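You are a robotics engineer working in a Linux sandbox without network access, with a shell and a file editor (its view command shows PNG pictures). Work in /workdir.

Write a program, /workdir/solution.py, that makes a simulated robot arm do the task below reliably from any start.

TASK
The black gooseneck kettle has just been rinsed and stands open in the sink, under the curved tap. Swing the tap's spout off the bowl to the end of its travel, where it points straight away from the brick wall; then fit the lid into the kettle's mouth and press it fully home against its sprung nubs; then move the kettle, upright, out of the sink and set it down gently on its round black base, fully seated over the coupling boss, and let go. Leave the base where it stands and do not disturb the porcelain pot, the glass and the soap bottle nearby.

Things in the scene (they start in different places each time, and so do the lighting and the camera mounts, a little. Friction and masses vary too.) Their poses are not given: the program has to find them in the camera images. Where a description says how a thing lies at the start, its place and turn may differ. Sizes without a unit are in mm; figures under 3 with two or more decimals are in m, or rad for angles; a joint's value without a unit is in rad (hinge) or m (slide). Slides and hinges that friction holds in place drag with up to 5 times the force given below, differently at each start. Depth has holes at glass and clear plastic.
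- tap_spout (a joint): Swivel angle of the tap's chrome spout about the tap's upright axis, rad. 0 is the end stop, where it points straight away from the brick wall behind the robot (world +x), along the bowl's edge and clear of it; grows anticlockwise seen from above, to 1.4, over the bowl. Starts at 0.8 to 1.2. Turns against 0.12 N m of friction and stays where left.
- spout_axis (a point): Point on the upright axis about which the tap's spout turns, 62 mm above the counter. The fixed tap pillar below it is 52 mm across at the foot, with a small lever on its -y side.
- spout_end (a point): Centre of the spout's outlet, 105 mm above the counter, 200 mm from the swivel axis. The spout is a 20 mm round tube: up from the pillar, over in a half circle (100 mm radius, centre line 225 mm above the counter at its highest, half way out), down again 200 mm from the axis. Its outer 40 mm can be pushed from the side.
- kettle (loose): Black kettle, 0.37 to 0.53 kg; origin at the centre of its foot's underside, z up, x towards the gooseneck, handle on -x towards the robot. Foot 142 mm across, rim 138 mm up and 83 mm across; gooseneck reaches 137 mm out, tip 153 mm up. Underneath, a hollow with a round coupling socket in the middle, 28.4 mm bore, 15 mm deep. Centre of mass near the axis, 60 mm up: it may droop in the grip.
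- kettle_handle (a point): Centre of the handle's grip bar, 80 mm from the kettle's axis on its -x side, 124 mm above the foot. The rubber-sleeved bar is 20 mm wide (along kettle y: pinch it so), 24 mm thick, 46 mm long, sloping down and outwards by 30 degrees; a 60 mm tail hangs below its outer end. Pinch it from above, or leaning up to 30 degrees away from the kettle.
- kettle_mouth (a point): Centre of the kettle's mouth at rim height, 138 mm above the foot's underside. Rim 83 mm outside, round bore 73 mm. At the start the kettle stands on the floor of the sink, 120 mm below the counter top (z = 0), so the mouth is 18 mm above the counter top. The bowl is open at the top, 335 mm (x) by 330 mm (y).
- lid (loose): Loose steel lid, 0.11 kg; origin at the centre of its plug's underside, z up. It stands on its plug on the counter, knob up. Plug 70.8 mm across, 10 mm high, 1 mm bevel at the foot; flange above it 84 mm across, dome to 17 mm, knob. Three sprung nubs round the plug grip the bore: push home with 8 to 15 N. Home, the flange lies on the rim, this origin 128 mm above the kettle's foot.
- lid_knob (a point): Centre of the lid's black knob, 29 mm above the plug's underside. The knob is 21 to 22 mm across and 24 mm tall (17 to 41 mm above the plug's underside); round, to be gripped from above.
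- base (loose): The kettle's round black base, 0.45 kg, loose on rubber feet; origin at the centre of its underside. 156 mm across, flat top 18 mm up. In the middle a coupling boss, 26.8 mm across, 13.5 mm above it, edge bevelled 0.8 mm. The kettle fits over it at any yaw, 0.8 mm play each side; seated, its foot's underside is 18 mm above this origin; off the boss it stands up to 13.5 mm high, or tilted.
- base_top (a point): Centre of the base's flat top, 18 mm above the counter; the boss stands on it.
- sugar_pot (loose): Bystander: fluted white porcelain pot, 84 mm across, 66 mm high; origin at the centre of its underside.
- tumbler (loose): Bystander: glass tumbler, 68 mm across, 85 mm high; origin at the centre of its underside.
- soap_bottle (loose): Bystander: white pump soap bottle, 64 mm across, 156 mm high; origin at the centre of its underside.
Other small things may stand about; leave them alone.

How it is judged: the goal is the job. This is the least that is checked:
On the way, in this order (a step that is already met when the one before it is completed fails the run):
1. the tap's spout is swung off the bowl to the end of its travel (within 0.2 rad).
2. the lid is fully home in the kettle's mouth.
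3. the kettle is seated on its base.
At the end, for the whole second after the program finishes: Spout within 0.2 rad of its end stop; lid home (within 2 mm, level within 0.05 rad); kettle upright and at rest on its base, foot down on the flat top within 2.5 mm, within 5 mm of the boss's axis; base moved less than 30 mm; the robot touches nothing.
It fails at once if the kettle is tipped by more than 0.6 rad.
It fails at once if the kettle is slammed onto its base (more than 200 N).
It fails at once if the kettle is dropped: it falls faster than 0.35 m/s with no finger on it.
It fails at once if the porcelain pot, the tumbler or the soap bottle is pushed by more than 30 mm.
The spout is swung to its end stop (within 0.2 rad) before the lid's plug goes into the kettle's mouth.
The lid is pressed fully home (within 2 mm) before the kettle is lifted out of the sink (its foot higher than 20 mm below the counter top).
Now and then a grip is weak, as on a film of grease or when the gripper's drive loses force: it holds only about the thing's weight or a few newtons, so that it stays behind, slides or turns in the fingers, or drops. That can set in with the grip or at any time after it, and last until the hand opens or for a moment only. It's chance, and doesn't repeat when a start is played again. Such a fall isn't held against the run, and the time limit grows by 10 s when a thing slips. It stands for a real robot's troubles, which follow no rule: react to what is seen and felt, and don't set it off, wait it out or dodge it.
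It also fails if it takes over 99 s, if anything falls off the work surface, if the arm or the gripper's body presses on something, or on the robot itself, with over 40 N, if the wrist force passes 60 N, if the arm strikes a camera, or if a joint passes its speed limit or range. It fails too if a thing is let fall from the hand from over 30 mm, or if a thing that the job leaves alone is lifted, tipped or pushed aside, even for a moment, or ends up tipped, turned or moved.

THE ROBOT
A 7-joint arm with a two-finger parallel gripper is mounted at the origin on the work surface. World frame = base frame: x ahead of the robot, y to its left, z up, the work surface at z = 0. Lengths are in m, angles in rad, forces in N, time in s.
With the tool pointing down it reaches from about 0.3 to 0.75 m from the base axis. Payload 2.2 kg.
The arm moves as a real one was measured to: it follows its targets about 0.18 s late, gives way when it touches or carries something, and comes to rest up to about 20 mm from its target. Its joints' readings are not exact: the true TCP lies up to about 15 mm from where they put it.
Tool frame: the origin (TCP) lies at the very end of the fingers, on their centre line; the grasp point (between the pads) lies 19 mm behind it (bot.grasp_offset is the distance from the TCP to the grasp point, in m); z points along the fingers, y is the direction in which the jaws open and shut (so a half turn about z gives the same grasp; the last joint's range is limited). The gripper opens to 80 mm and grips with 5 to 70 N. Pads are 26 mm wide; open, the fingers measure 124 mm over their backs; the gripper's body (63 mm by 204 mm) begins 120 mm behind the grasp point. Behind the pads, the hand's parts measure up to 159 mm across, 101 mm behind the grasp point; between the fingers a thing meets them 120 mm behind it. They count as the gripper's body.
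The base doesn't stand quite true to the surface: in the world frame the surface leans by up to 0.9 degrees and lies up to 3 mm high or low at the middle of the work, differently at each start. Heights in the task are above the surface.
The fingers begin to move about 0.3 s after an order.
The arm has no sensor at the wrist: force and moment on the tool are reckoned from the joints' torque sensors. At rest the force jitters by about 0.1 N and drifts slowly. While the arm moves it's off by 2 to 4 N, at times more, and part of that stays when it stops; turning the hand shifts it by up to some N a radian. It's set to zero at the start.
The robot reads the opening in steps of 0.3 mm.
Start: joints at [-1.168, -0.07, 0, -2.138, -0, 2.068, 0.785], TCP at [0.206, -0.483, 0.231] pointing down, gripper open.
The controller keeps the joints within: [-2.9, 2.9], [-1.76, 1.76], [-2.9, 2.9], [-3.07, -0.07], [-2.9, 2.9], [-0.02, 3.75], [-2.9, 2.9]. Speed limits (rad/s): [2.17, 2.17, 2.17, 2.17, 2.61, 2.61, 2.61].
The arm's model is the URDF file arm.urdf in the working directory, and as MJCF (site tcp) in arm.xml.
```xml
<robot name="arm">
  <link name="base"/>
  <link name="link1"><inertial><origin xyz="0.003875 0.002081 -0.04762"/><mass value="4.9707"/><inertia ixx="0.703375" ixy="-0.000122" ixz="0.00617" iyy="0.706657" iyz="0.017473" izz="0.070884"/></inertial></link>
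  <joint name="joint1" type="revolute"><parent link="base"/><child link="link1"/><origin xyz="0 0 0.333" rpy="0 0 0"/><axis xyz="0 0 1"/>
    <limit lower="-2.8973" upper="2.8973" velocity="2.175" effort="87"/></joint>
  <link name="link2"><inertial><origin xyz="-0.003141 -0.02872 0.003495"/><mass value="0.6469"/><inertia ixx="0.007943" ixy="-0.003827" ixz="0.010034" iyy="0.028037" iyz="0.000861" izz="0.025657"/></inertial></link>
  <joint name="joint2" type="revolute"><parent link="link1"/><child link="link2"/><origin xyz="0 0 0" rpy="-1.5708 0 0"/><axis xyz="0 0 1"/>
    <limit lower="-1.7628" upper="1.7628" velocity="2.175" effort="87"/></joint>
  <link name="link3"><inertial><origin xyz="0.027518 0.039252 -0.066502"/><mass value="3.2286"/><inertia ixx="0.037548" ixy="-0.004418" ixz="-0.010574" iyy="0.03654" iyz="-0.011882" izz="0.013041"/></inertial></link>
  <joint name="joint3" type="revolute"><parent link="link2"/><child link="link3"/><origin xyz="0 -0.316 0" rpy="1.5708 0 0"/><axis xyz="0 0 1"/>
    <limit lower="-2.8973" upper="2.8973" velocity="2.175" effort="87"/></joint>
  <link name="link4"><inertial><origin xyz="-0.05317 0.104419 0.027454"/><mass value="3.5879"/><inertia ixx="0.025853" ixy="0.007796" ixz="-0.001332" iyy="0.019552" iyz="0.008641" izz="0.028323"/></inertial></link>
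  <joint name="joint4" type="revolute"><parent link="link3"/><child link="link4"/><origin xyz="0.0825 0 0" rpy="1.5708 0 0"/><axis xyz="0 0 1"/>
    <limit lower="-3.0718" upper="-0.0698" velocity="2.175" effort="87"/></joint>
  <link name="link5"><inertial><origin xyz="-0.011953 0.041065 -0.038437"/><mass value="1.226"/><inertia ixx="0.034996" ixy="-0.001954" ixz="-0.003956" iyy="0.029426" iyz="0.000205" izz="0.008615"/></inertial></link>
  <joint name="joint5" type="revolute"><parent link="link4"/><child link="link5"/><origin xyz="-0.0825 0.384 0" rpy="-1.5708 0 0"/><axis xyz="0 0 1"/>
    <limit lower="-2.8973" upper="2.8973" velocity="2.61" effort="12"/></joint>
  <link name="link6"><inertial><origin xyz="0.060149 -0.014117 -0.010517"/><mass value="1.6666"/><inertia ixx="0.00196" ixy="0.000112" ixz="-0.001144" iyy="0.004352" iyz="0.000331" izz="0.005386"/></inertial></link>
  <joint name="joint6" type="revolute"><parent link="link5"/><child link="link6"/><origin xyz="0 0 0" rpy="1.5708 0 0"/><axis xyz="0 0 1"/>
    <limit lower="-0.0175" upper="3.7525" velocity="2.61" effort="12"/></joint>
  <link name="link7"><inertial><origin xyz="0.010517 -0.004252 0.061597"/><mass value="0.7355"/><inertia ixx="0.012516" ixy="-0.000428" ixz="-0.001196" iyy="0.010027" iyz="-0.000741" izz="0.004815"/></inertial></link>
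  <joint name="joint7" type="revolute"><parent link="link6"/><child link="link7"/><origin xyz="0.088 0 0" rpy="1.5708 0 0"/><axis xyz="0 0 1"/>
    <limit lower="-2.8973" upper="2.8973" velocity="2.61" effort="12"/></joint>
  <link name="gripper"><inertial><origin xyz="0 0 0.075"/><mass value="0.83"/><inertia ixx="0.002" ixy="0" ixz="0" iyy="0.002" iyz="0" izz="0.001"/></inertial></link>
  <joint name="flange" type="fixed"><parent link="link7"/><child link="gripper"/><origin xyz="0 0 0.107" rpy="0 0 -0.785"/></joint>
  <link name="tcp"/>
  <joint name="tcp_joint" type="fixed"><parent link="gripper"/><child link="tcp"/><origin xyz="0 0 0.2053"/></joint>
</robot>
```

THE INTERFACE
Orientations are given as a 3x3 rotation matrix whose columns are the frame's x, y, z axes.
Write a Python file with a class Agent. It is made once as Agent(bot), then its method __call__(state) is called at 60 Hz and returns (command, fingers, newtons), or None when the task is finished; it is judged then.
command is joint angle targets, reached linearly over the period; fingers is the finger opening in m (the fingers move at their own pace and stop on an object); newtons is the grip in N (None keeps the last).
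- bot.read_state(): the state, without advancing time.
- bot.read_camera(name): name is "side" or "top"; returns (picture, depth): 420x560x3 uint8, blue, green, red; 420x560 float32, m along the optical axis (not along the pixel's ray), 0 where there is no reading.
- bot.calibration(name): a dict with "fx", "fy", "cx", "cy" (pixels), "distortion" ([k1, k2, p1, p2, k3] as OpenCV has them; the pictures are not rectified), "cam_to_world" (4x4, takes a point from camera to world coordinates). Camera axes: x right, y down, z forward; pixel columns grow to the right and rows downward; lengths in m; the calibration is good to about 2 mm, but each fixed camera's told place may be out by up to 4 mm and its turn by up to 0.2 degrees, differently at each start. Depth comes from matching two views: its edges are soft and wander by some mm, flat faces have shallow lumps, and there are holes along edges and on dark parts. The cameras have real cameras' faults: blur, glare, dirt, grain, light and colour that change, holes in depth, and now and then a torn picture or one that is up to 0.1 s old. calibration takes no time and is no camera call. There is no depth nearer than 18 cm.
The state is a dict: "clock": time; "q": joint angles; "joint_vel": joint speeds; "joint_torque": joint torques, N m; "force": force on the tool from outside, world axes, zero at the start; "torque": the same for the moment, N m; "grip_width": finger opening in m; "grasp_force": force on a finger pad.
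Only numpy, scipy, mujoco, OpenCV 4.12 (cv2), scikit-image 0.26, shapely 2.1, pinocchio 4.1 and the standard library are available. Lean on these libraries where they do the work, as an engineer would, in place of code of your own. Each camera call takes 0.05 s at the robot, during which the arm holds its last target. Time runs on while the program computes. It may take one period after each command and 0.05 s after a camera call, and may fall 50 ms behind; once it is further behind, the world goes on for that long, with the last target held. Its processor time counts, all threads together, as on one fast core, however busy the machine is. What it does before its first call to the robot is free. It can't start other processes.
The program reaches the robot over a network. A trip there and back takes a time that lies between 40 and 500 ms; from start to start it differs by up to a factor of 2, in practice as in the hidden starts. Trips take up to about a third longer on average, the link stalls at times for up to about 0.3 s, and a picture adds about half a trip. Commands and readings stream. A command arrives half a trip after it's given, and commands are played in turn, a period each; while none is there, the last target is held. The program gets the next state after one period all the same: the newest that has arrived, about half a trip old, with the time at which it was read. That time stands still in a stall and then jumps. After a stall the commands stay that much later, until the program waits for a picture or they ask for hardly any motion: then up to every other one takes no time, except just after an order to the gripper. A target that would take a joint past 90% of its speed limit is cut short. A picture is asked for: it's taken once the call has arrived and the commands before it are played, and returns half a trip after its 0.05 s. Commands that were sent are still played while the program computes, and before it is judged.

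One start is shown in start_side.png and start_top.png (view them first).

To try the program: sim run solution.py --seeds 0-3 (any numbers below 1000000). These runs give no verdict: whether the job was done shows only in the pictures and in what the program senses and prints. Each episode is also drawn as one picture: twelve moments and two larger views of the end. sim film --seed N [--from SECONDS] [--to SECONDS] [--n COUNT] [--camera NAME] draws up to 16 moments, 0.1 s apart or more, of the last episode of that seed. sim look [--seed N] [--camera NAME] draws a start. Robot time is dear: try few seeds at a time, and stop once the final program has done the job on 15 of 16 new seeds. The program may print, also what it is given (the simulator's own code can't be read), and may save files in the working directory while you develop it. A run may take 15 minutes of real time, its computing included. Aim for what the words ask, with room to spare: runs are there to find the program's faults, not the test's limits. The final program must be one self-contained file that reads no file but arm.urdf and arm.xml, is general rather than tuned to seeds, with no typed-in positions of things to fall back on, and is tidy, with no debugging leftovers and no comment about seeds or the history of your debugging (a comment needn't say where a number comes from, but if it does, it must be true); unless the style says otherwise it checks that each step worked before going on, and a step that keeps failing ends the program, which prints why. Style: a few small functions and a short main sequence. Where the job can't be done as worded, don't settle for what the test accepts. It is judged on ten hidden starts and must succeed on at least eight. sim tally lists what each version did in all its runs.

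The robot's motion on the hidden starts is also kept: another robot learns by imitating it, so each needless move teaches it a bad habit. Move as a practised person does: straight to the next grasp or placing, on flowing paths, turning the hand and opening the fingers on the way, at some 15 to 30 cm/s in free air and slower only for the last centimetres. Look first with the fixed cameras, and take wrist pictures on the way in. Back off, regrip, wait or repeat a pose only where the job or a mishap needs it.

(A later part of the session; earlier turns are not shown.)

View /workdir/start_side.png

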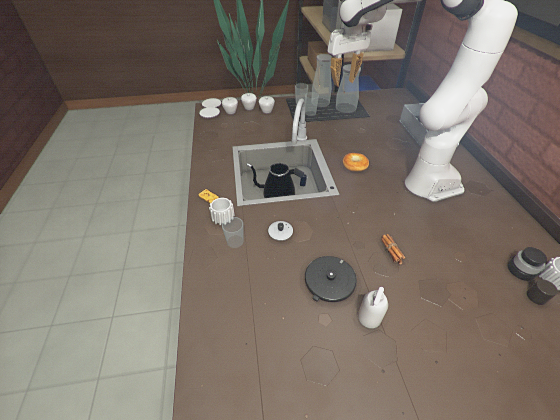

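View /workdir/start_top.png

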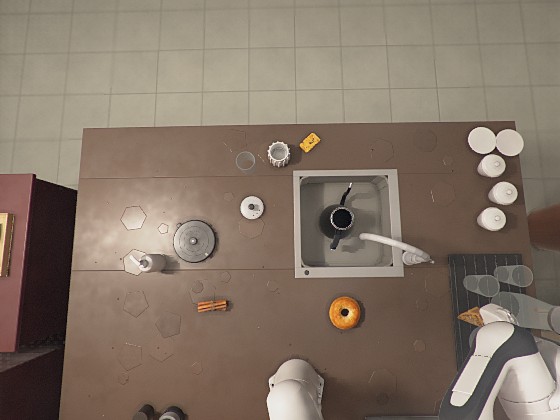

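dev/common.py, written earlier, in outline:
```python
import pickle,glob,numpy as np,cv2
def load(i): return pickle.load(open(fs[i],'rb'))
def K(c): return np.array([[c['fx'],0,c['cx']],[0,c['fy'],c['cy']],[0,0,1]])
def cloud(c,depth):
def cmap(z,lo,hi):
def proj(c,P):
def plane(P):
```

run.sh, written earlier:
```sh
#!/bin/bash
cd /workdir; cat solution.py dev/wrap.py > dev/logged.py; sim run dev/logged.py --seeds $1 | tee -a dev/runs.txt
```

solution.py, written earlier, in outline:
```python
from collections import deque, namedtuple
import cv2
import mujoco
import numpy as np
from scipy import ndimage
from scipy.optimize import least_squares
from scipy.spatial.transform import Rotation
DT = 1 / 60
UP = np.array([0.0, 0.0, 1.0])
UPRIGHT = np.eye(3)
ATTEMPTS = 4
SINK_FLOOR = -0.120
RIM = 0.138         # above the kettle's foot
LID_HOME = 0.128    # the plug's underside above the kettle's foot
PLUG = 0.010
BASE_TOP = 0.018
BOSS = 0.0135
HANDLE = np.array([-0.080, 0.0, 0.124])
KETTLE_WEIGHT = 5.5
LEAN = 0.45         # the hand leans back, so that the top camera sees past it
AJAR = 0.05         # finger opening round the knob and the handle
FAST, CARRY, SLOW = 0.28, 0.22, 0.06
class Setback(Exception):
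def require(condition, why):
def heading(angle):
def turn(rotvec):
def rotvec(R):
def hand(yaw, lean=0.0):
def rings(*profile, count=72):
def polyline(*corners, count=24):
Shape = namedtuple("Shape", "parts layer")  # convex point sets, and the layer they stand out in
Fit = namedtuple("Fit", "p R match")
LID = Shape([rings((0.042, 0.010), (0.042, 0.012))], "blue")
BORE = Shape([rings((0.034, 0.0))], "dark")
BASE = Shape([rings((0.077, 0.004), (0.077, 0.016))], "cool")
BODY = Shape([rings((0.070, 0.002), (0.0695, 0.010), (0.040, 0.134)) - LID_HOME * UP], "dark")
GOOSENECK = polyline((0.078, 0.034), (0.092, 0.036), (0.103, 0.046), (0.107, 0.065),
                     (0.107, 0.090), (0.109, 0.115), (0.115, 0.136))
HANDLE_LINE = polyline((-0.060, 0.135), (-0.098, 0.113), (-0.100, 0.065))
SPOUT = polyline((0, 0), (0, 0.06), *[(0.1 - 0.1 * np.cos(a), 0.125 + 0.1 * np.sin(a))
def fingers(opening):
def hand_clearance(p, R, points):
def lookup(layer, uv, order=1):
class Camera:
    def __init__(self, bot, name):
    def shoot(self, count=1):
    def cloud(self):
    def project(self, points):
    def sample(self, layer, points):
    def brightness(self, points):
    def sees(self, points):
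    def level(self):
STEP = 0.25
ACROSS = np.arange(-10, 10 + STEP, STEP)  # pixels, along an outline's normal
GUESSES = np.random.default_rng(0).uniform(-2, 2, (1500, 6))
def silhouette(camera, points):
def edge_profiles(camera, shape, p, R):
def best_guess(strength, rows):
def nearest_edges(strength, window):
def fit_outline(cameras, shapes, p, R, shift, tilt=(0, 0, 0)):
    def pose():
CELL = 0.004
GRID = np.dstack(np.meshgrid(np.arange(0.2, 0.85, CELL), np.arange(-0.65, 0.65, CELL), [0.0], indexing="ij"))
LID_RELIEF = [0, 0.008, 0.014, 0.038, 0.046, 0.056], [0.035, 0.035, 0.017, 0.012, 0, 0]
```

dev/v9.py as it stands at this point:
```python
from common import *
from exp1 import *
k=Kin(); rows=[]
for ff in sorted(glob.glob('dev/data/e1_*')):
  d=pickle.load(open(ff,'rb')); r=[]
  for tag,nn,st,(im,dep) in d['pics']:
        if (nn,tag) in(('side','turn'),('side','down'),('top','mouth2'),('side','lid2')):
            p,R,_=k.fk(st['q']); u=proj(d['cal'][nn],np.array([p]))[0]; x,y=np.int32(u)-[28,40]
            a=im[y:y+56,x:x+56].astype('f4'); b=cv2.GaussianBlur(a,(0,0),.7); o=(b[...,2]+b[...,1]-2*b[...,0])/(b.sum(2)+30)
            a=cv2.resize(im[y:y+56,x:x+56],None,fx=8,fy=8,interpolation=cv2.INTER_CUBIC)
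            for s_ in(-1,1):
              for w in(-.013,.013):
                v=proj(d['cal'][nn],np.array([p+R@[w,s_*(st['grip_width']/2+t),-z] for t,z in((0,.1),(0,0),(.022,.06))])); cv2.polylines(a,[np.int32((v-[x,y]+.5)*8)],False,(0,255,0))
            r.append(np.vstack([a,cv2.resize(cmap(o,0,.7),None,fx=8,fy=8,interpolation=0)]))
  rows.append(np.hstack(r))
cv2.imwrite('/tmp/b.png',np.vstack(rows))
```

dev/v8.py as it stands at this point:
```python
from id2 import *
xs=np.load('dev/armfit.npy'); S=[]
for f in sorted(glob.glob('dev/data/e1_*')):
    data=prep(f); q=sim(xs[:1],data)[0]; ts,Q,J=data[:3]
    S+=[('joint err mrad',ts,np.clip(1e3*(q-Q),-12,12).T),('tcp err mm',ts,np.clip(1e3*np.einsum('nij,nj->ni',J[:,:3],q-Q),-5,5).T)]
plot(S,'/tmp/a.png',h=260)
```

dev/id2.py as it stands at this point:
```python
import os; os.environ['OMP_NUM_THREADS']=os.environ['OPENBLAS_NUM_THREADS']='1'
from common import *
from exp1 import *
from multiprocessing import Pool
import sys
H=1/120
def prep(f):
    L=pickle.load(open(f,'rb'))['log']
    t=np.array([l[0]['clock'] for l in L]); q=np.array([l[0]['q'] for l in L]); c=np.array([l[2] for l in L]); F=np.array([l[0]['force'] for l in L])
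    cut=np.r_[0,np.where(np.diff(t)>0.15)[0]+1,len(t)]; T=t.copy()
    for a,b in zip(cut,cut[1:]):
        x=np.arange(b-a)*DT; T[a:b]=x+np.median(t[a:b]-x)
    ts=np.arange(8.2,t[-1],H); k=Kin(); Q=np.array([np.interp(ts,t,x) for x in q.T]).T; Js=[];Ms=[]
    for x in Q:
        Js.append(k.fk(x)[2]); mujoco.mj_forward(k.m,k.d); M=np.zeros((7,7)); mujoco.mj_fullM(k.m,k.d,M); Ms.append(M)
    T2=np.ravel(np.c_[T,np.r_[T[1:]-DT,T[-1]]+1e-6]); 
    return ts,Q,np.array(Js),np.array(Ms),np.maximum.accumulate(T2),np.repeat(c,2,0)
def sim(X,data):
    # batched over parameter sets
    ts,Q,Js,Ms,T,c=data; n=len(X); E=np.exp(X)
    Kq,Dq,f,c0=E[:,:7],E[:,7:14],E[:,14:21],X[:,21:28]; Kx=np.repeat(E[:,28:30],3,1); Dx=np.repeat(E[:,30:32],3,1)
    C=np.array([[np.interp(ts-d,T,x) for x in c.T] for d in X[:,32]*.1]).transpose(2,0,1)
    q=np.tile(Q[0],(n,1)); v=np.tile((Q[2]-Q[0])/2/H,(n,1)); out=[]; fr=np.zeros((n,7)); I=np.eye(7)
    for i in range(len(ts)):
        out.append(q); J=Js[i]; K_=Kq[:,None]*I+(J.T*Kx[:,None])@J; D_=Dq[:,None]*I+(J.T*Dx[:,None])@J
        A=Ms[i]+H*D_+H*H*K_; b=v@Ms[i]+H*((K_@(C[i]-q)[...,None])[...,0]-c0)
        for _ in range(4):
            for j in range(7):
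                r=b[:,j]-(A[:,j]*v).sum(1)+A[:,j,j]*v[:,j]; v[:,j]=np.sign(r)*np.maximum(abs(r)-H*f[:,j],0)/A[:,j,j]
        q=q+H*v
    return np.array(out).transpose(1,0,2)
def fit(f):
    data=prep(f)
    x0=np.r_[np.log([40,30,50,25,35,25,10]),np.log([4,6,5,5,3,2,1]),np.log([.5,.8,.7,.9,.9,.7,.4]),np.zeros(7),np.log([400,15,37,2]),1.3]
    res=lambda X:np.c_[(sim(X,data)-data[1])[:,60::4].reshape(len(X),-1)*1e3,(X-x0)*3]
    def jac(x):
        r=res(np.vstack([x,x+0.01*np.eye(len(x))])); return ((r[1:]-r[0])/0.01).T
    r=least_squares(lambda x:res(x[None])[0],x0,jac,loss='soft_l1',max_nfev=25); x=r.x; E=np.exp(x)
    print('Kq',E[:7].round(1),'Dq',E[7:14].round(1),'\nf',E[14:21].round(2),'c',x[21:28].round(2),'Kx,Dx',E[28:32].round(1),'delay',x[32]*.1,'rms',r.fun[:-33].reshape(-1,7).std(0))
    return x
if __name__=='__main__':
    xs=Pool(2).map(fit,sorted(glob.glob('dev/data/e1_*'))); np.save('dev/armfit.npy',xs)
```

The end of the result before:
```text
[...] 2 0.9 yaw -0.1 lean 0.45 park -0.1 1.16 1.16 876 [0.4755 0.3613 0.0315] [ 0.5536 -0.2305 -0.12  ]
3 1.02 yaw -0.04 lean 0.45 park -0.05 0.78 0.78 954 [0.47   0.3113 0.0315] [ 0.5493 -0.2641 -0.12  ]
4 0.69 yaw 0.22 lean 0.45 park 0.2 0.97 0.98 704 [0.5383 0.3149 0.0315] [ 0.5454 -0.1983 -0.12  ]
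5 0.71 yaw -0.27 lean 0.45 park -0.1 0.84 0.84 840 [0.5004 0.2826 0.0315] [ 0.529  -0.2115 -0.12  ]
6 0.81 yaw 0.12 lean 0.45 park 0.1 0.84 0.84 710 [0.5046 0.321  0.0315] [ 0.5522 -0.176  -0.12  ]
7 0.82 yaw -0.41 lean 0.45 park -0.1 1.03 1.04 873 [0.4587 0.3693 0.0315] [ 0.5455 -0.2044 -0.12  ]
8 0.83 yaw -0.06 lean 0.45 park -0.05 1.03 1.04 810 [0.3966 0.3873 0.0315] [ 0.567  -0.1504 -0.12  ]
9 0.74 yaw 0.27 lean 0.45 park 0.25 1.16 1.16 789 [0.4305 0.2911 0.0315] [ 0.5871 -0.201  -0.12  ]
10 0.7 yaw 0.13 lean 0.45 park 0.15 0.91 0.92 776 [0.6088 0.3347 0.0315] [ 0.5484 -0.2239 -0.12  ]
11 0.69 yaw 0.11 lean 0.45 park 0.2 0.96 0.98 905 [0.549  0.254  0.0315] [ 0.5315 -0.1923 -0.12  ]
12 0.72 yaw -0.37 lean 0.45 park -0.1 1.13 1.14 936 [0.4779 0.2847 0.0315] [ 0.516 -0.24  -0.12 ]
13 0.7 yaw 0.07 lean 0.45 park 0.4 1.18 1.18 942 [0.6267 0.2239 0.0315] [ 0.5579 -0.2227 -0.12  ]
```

```bash
cd /workdir; dev/run.sh 0-1
```

```text
seed 0: ran (43.56 s, 0.47 s of it while the program computed)
  peaks (forces smoothed over 0.04 s; joint_speed as a share of its limit): {'wrist_N': 17.29, 'joint_speed': 0.82}
  printed:
    [13.4] lid err [ 2.412 -0.826 -1.032]
    [20.3] searched 4.5
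    [21.3] pressed [ 2.206  0.527 -0.177]
    [23.9] lid home [ 0.02   0.352 -0.458]
    [32.8] kettle err [-2.972 -4.996  7.578] [-0.006  0.01  -0.   ]
    [42.1] Stopped: the kettle would not go in.
    log 1799218590_10044
seed 1: ran (36.78 s, 0.5 s of it while the program computed)
  peaks (forces smoothed over 0.04 s; joint_speed as a share of its limit): {'wrist_N': 17.91, 'joint_speed': 0.81}
  printed:
    [13.5] lid err [ 1.911 -3.785 -1.096]
    [17.0] searched 1.283
    [18.0] pressed [1.289 1.432 0.447]
    [20.6] lid home [-0.476  0.387  0.091]
    [28.6] kettle err [-4.37   2.253 -1.359] [0.009 0.019 0.   ]
    [31.6] searched 0.0
    [32.0] seated [-0.762  0.797 -0.979]
    [34.9] final [ 0.237  0.963 -0.203] [-0.006 -0.013  1.   ]
    log 1799218583_10045
seed 0 drawn, picture: /workdir/pics/film_18_0.png
seed 1 drawn, picture: /workdir/pics/film_18_1.png
2 run
```

```bash
cd /workdir; cat > dev/show.py <<'E'
from common import *
import sys,copy; sys.path.insert(0,'.')
from solution import *
def get(name): return pickle.load(open(glob.glob(f'/workdir/dev/data/r_*{name}.pkl')[0],'rb'))
class One:
    def __init__(s,d): s.d=d
    def calibration(s,n): return s.d['cal'][n]
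    def read_camera(s,n): return [p[2] for p in s.d['pics'][:s.n] if p[0]==n][-1]
def cams_for(d,f):
    if 'cams' not in d: d['bot']=One(d); d['cams']={n:Camera(d['bot'],n) for n in('top','side')}
    d['bot'].n=f['n']; out=[]
    for n,R,o in f['cams']:
        c=d['cams'][n]; c.R,c.origin=R,o; c.shoot(); c.pic=d['bot'].read_camera(n)[0]; out.append(c)
    return out
def tile(c,shapes,p,R,size=300,half=None,text=''):
    pts=np.vstack([silhouette(c,x@R.T+p)[0] for s in shapes for x in s[0]]); uv=c.project(pts); mid=np.int32((uv.min(0)+uv.max(0))/2); h=half or int(np.ptp(uv,axis=0).max()/2+8)
    x,y=np.maximum(mid-h,0); k=size/(2*h); a=cv2.resize(np.uint8(255*(c.pic[y:y+2*h,x:x+2*h]/255)**.7),(size,size),interpolation=cv2.INTER_CUBIC)
    for v,s in zip(uv,c.sees(pts)): cv2.circle(a,tuple(np.int32((v-[x,y]+.5)*k)),1,(0,255,0) if s else (0,0,255),-1)
    cv2.putText(a,text,(3,14),0,.45,(0,255,255)); return a
def sheet(ts,n=6,path='/tmp/b.png'):
    ts=ts+[np.zeros_like(ts[0])]*(-len(ts)%n); cv2.imwrite(path,np.vstack([np.hstack(ts[i:i+n]) for i in range(0,len(ts),n)]))
def traces(d):
    A=Arm(); L=d['log']; t=np.array([l[0]['clock'] for l in L]); P=[];G=[];RR=[]
    for l in L:
        A.model.body_pos[1]=l[3]; A.model.body_quat[1]=l[4]; p,R,_=A.kinematics(l[0]['q']); g,Rg,_=A.kinematics(l[1]); P.append(p); G.append(g); RR.append(rotvec(R@Rg.T))
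    return t,np.array(P),np.array(G),np.array(RR),np.array([l[0]['force'] for l in L]),np.array([l[0]['torque'] for l in L]),np.array([[l[0]['grip_width']*1e3,l[0]['grasp_force']] for l in L])
if __name__=='__main__':
    d=get(sys.argv[1]); ts=[]
    for f in d['fits']:
        if f['t']>0.5:
            print(round(f['t'],1),[s[1] for s in f['shapes']],1e3*(f['fit'][0]-f['p']),round(f['fit'][2],2))
            ts+=[tile(c,f['shapes'],*f['fit'][:2],text=f"{f['t']:.1f} m={f['fit'][2]:.2f}") for c in cams_for(d,f)]
    sheet(ts)
    t,P,G,RR,F,M,W=traces(d); a,b=(float(x) for x in sys.argv[2:4]) if len(sys.argv)>2 else (0,99); m=(t>a)&(t<b); t,P,G,RR,F,M,W=[x[m] for x in (t,P,G,RR,F,M,W)]
    if len(sys.argv)>2: S=[(f'{"xyz"[k]} actual(red) goal(green)',t,[1e3*P[:,k],1e3*G[:,k]]) for k in range(3)]
    else: S=[('speed',t,[np.linalg.norm(np.gradient(G,axis=0),axis=1)*60]),('z',t,[P[:,2],G[:,2]])]
    plot(S+[('err mm',t,np.clip(1e3*(P-G),-10,10).T),('rot err',t,np.clip(RR,-.03,.03).T),('F',t,F.T),('M',t,M.T),('width,grip',t,W.T)],'/tmp/a.png')
E
python dev/show.py 10044 12 43
```

View /tmp/b.png

View /tmp/a.png

View /workdir/pics/film_18_1.png

```text
8.5 ['warm'] [-1.9856  0.1248  2.4999] 0.31
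13.4 ['blue'] [ 2.4118 -0.8259 -1.0321] 0.59
23.9 ['blue'] [ 0.0204  0.3519 -0.458 ] 0.68
23.9 ['warm'] [-3.2896  4.0958 -3.8659] 0.47
32.8 ['blue'] [-1.6556 -4.0848  7.4917] 0.63
32.8 ['blue', 'dark'] [-0.0818 -0.0837  0.0958] 0.39
```

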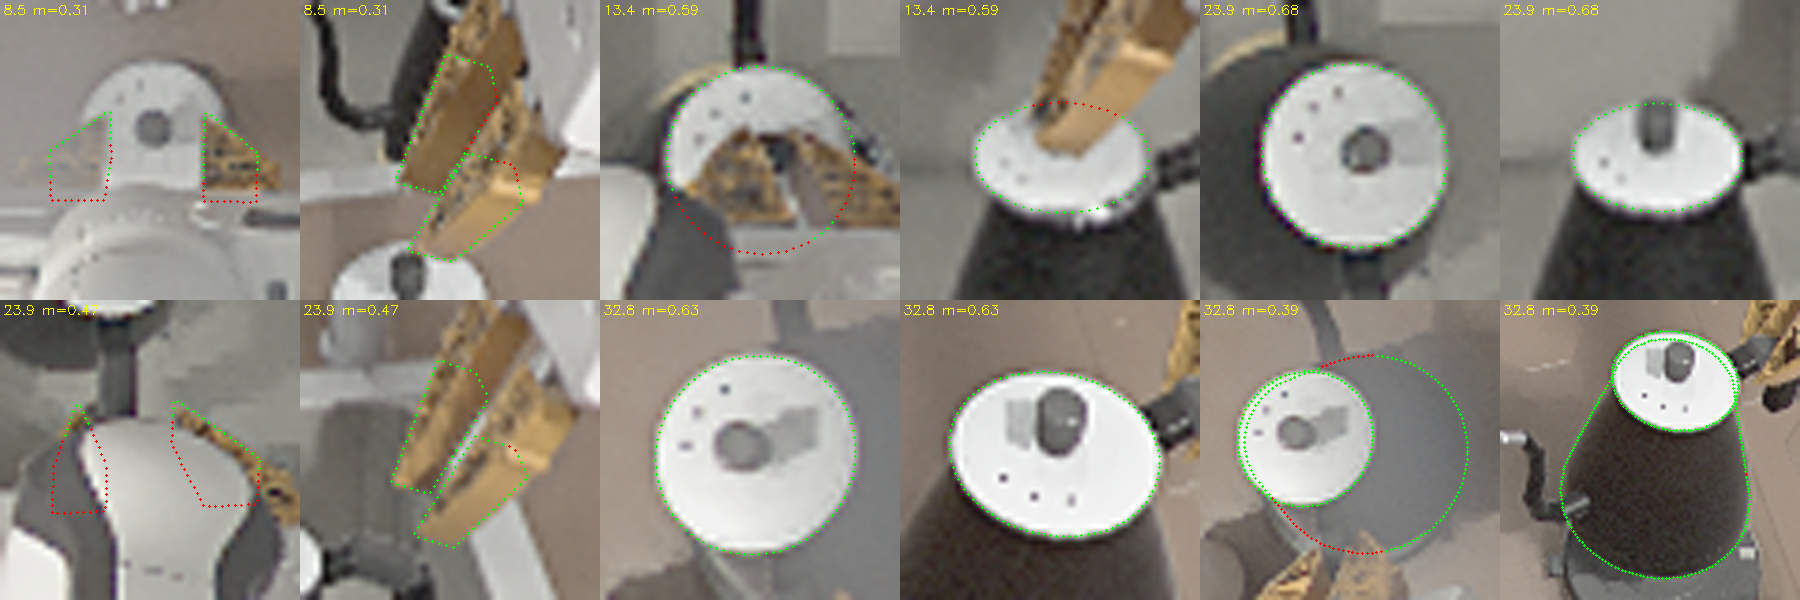

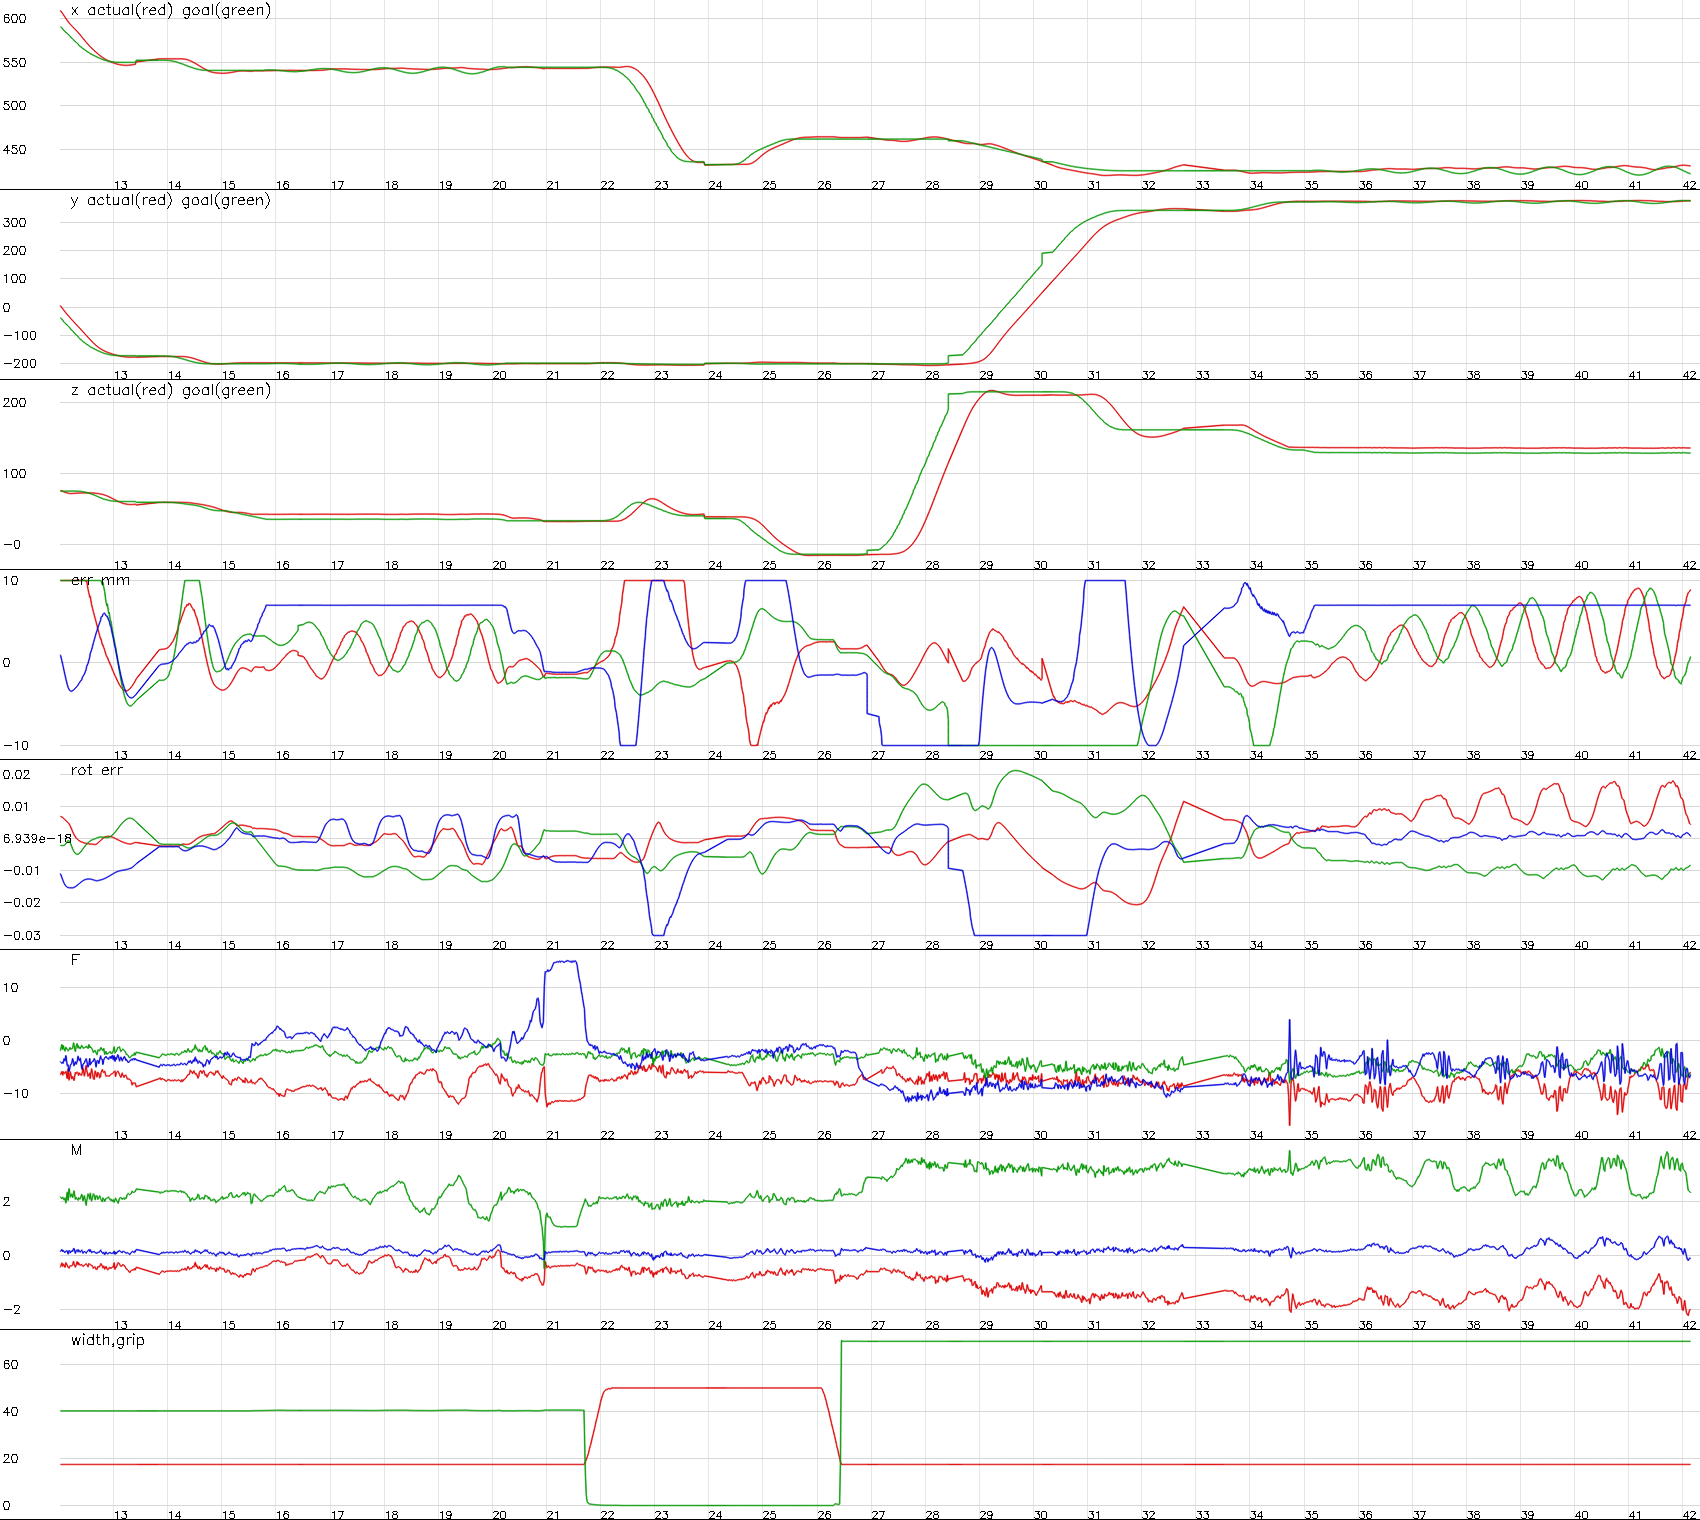

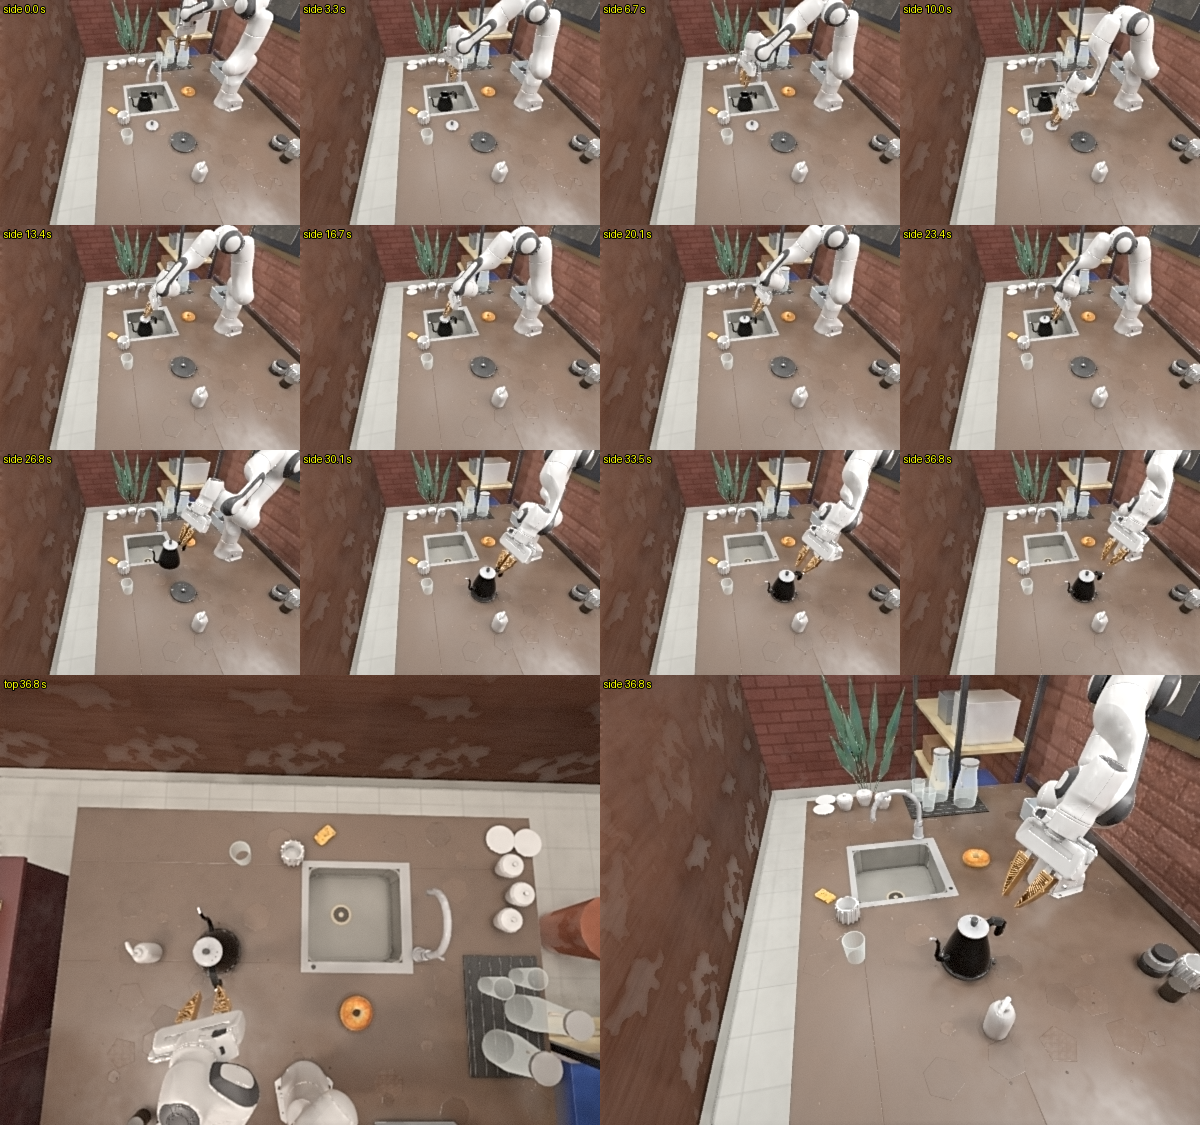

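```bash
cd /workdir; cat > dev/ctl2.py <<'E'
import os; os.environ['OMP_NUM_THREADS']=os.environ['OPENBLAS_NUM_THREADS']='1'
from common import *
import sys; sys.path.insert(0,'.')
from solution import *
x=np.load('dev/armfit.npy')[0]; E=np.exp(x)
class Plant:
    def __init__(s,seed,q,load):
        r=s.r=np.random.default_rng(seed); s.Kq=E[:7]*r.uniform(.85,1.15,7); s.Dq=E[7:14]; s.f=E[14:21]*r.uniform(.8,1.2,7); s.c0=x[21:28]+r.normal(0,.15,7)*[1,2,1,1,.5,.5,.2]; s.dl=int(r.integers(8,14))
        s.Kx=np.repeat(E[28:30],3); s.Dx=np.repeat(E[30:32],3); s.k=Arm(); s.q=q.copy(); s.v=np.zeros(7); s.pipe=deque([q]*s.dl); s.load=load*r.uniform(.85,1.15); s.t=0
    def tick(s,c):
        s.pipe.append(c); c=s.pipe.popleft(); p,R,J=s.k.kinematics(s.q); mujoco.mj_forward(s.k.model,s.k.data); M=np.zeros((7,7)); mujoco.mj_fullM(s.k.model,s.k.data,M)
        K_=np.diag(s.Kq)+(J.T*s.Kx)@J; D_=np.diag(s.Dq)+(J.T*s.Dx)@J; H=DT; A=M+H*D_+H*H*K_; b=M@s.v+H*(K_@(c-s.q)-s.c0-J.T@s.load); v=s.v
        for _ in range(6):
            for j in range(7):
                z=b[j]-A[j]@v+A[j,j]*v[j]; v[j]=np.sign(z)*max(abs(z)-H*s.f[j],0)/A[j,j]
        s.q=s.q+H*v; s.t+=DT
    def state(s): return dict(q=s.q,joint_vel=s.v.copy(),clock=s.t,grip_width=.02)
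class A2(Arm):
    def command(self,J):
        P=self.P
        moved=self.q-self.recent[-1]; self.recent.append(self.q)
        errors=np.array(self.recent)[:-P['min']]-self.state['q']
        error=errors[(errors**2).sum(1).argmin()]*np.exp(-abs(self.state['joint_vel']).max()/P['gate'])
        if self.mode: error=error*P['fine']
        else: error=error*P['coarse']
        self.trim=np.clip(self.trim+P['gi']*DT*error,-.04,.04)
        wanted=moved+P['gs']*DT*error
        self.sliding+=(np.sign(wanted)-self.sliding)*np.minimum(abs(wanted)/P['delta'],.2)
        stiffness = self.JOINT_STIFFNESS + (J.T * self.TOOL_STIFFNESS) @ J
        torque = P['comp']*self.FRICTION * self.sliding + self.SAG + J.T @ self.wrench
        lead = np.linalg.solve(stiffness, torque) + self.trim + P['kp'] * error + P['vff'] * moved / DT
        self.lead += np.clip(lead - self.lead, -0.006, 0.006)
        return self.q + self.lead, self.opening, self.grip
def run(seed,P):
    r=np.random.default_rng(seed+100); a=A2(); a.P=P; a.mode=0; R=hand(0,.45); kettle=seed%2
    p0,m=(np.array([.46,-.2,.21]),np.array([r.uniform(.33,.53),r.uniform(.22,.38),.135])) if kettle else (np.array([r.uniform(.4,.6),r.uniform(0,.2),.07]),np.array([.55,-.2,.043]))
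    a.state=dict(q=np.array([0.3,0,0,-2.3,0,2.7,1]),joint_vel=np.zeros(7)); a.start(np.zeros(4)); a.recent=deque([a.q]*P['win'],P['win'])
    for _ in range(10): next(a.step(p0,R))
    a.recent=deque([a.q]*P['win'],P['win']); a.trim*=0; a.lead*=0
    load=np.array([0,0,5.5,0,-.4,0]) if kettle else np.array([0,0,1.1,0,0,0]); a.wrench=load; pl=Plant(seed,a.q,load); a.state=pl.state()
    def play(g,stop=lambda:False):
        for c in g:
            pl.tick(c[0]); a.state=pl.state(); a.last=c[0]
            if stop(): return
    back=(p0-m)*[1,1,0]; back/=np.linalg.norm(back); hover=m+.028*back+.02*UP
    if seed%3==0: pl.pipe.extend([pl.pipe[-1]]*18)
    play(a.move((hover+.05*back+.03*UP,.22),(hover,.1))); play(a.settle())
    while len(pl.pipe)>pl.dl: pl.pipe.popleft(); 
    for _ in range(30): pl.tick(a.last)
    a.state=pl.state(); e0=a.pose()[0]-a.goal()[0]
    a.recent.extend([a.q]*P['win'])
    if P['dead']: 
        a.trim+=P['dead']*(a.q-a.state['q'])
    a.mode=1; t0=pl.t; m=m+np.r_[r.normal(0,.003,2),0]
    play(a.move((m+.012*UP,.06),(m+P['h']*UP,.03),blend=.5))
    play(a.wait(P['wait'],until=lambda:np.linalg.norm((a.pose()[0]-m)[:2])<P['tol']))
    play(a.move((m-.02*UP,.016),blend=.1),lambda:a.pose()[0][2]<m[2])
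    p,Rr=a.pose(); tip=p+Rr@R.T@([.06,0,-.105] if kettle else [0,0,-.025])-([.06,0,-.105] if kettle else [0,0,-.025])
    return np.linalg.norm(e0)*1e3,np.linalg.norm((p-m)[:2])*1e3,np.linalg.norm((tip-m)[:2])*1e3,pl.t-t0
B=dict(min=10,win=40,gate=.15,fine=1,coarse=1,gi=2,gs=2,delta=.002,comp=1,kp=.4,vff=.09,dead=0,h=.005,wait=0,tol=.0006)
def job(o):
    r=np.array([run(s,{**B,**o}) for s in range(24)]); return np.sqrt((r**2).mean(0)).round(2),r.max(0).round(2),o
if __name__=='__main__':
    from multiprocessing import Pool
    for r in Pool(4).imap(job,eval(sys.argv[1])): print(*r)
E
python dev/ctl2.py "[{},dict(fine=0,coarse=0),dict(coarse=0),dict(coarse=0,dead=1),dict(coarse=0,dead=.5),dict(wait=1),dict(gate=.05),dict(gate=.5),dict(win=25),dict(kp=0),dict(kp=.8),dict(gs=0),dict(gs=5),dict(gi=1),dict(gi=3.5),dict(delta=.001),dict(comp=1.11),dict(vff=.12),dict(vff=.05),dict(h=.009)]"
```

```text
[3.22 1.17 1.27 1.92] [6.43 1.88 2.   2.05] {}
[3.45 2.23 2.38 1.81] [6.15 4.48 4.54 2.  ] {'fine': 0, 'coarse': 0}
[3.45 1.34 1.42 1.9 ] [6.15 1.93 1.96 2.03] {'coarse': 0}
[3.45 1.44 1.53 1.92] [6.15 2.35 2.42 2.08] {'coarse': 0, 'dead': 1}
[3.45 1.43 1.52 1.91] [6.15 2.3  2.32 2.05] {'coarse': 0, 'dead': 0.5}
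[3.22 1.16 1.22 2.54] [6.43 1.65 1.76 3.02] {'wait': 1}
[3.08 1.62 1.71 1.92] [6.31 2.49 2.64 2.03] {'gate': 0.05}
[2.95 1.04 1.16 1.93] [5.47 2.12 2.37 2.08] {'gate': 0.5}
[2.72 1.11 1.23 1.91] [4.09 1.88 2.   2.05] {'win': 25}
[4.09 1.76 1.84 1.9 ] [8.83 2.56 2.7  2.02] {'kp': 0}
[2.9  1.05 1.14 1.93] [5.38 1.6  1.63 2.07] {'kp': 0.8}
[2.96 1.64 1.71 1.92] [5.21 2.82 2.86 2.05] {'gs': 0}
[3.6  0.99 1.09 1.92] [7.31 1.56 1.65 2.07] {'gs': 5}
[2.13 1.31 1.42 1.92] [4.8  2.08 2.23 2.03] {'gi': 1}
[3.66 0.88 1.   1.94] [6.13 1.68 1.98 2.15] {'gi': 3.5}
[3.49 0.83 0.94 1.92] [6.92 1.18 1.3  2.07] {'delta': 0.001}
[3.28 1.13 1.22 1.91] [5.88 1.9  2.11 2.05] {'comp': 1.11}
[3.46 1.18 1.28 1.91] [6.7  1.78 1.94 2.07] {'vff': 0.12}
[2.79 1.36 1.45 1.94] [5.58 1.97 2.11 2.08] {'vff': 0.05}
[3.22 1.76 1.85 1.99] [6.43 2.51 2.66 2.12] {'h': 0.009}
```

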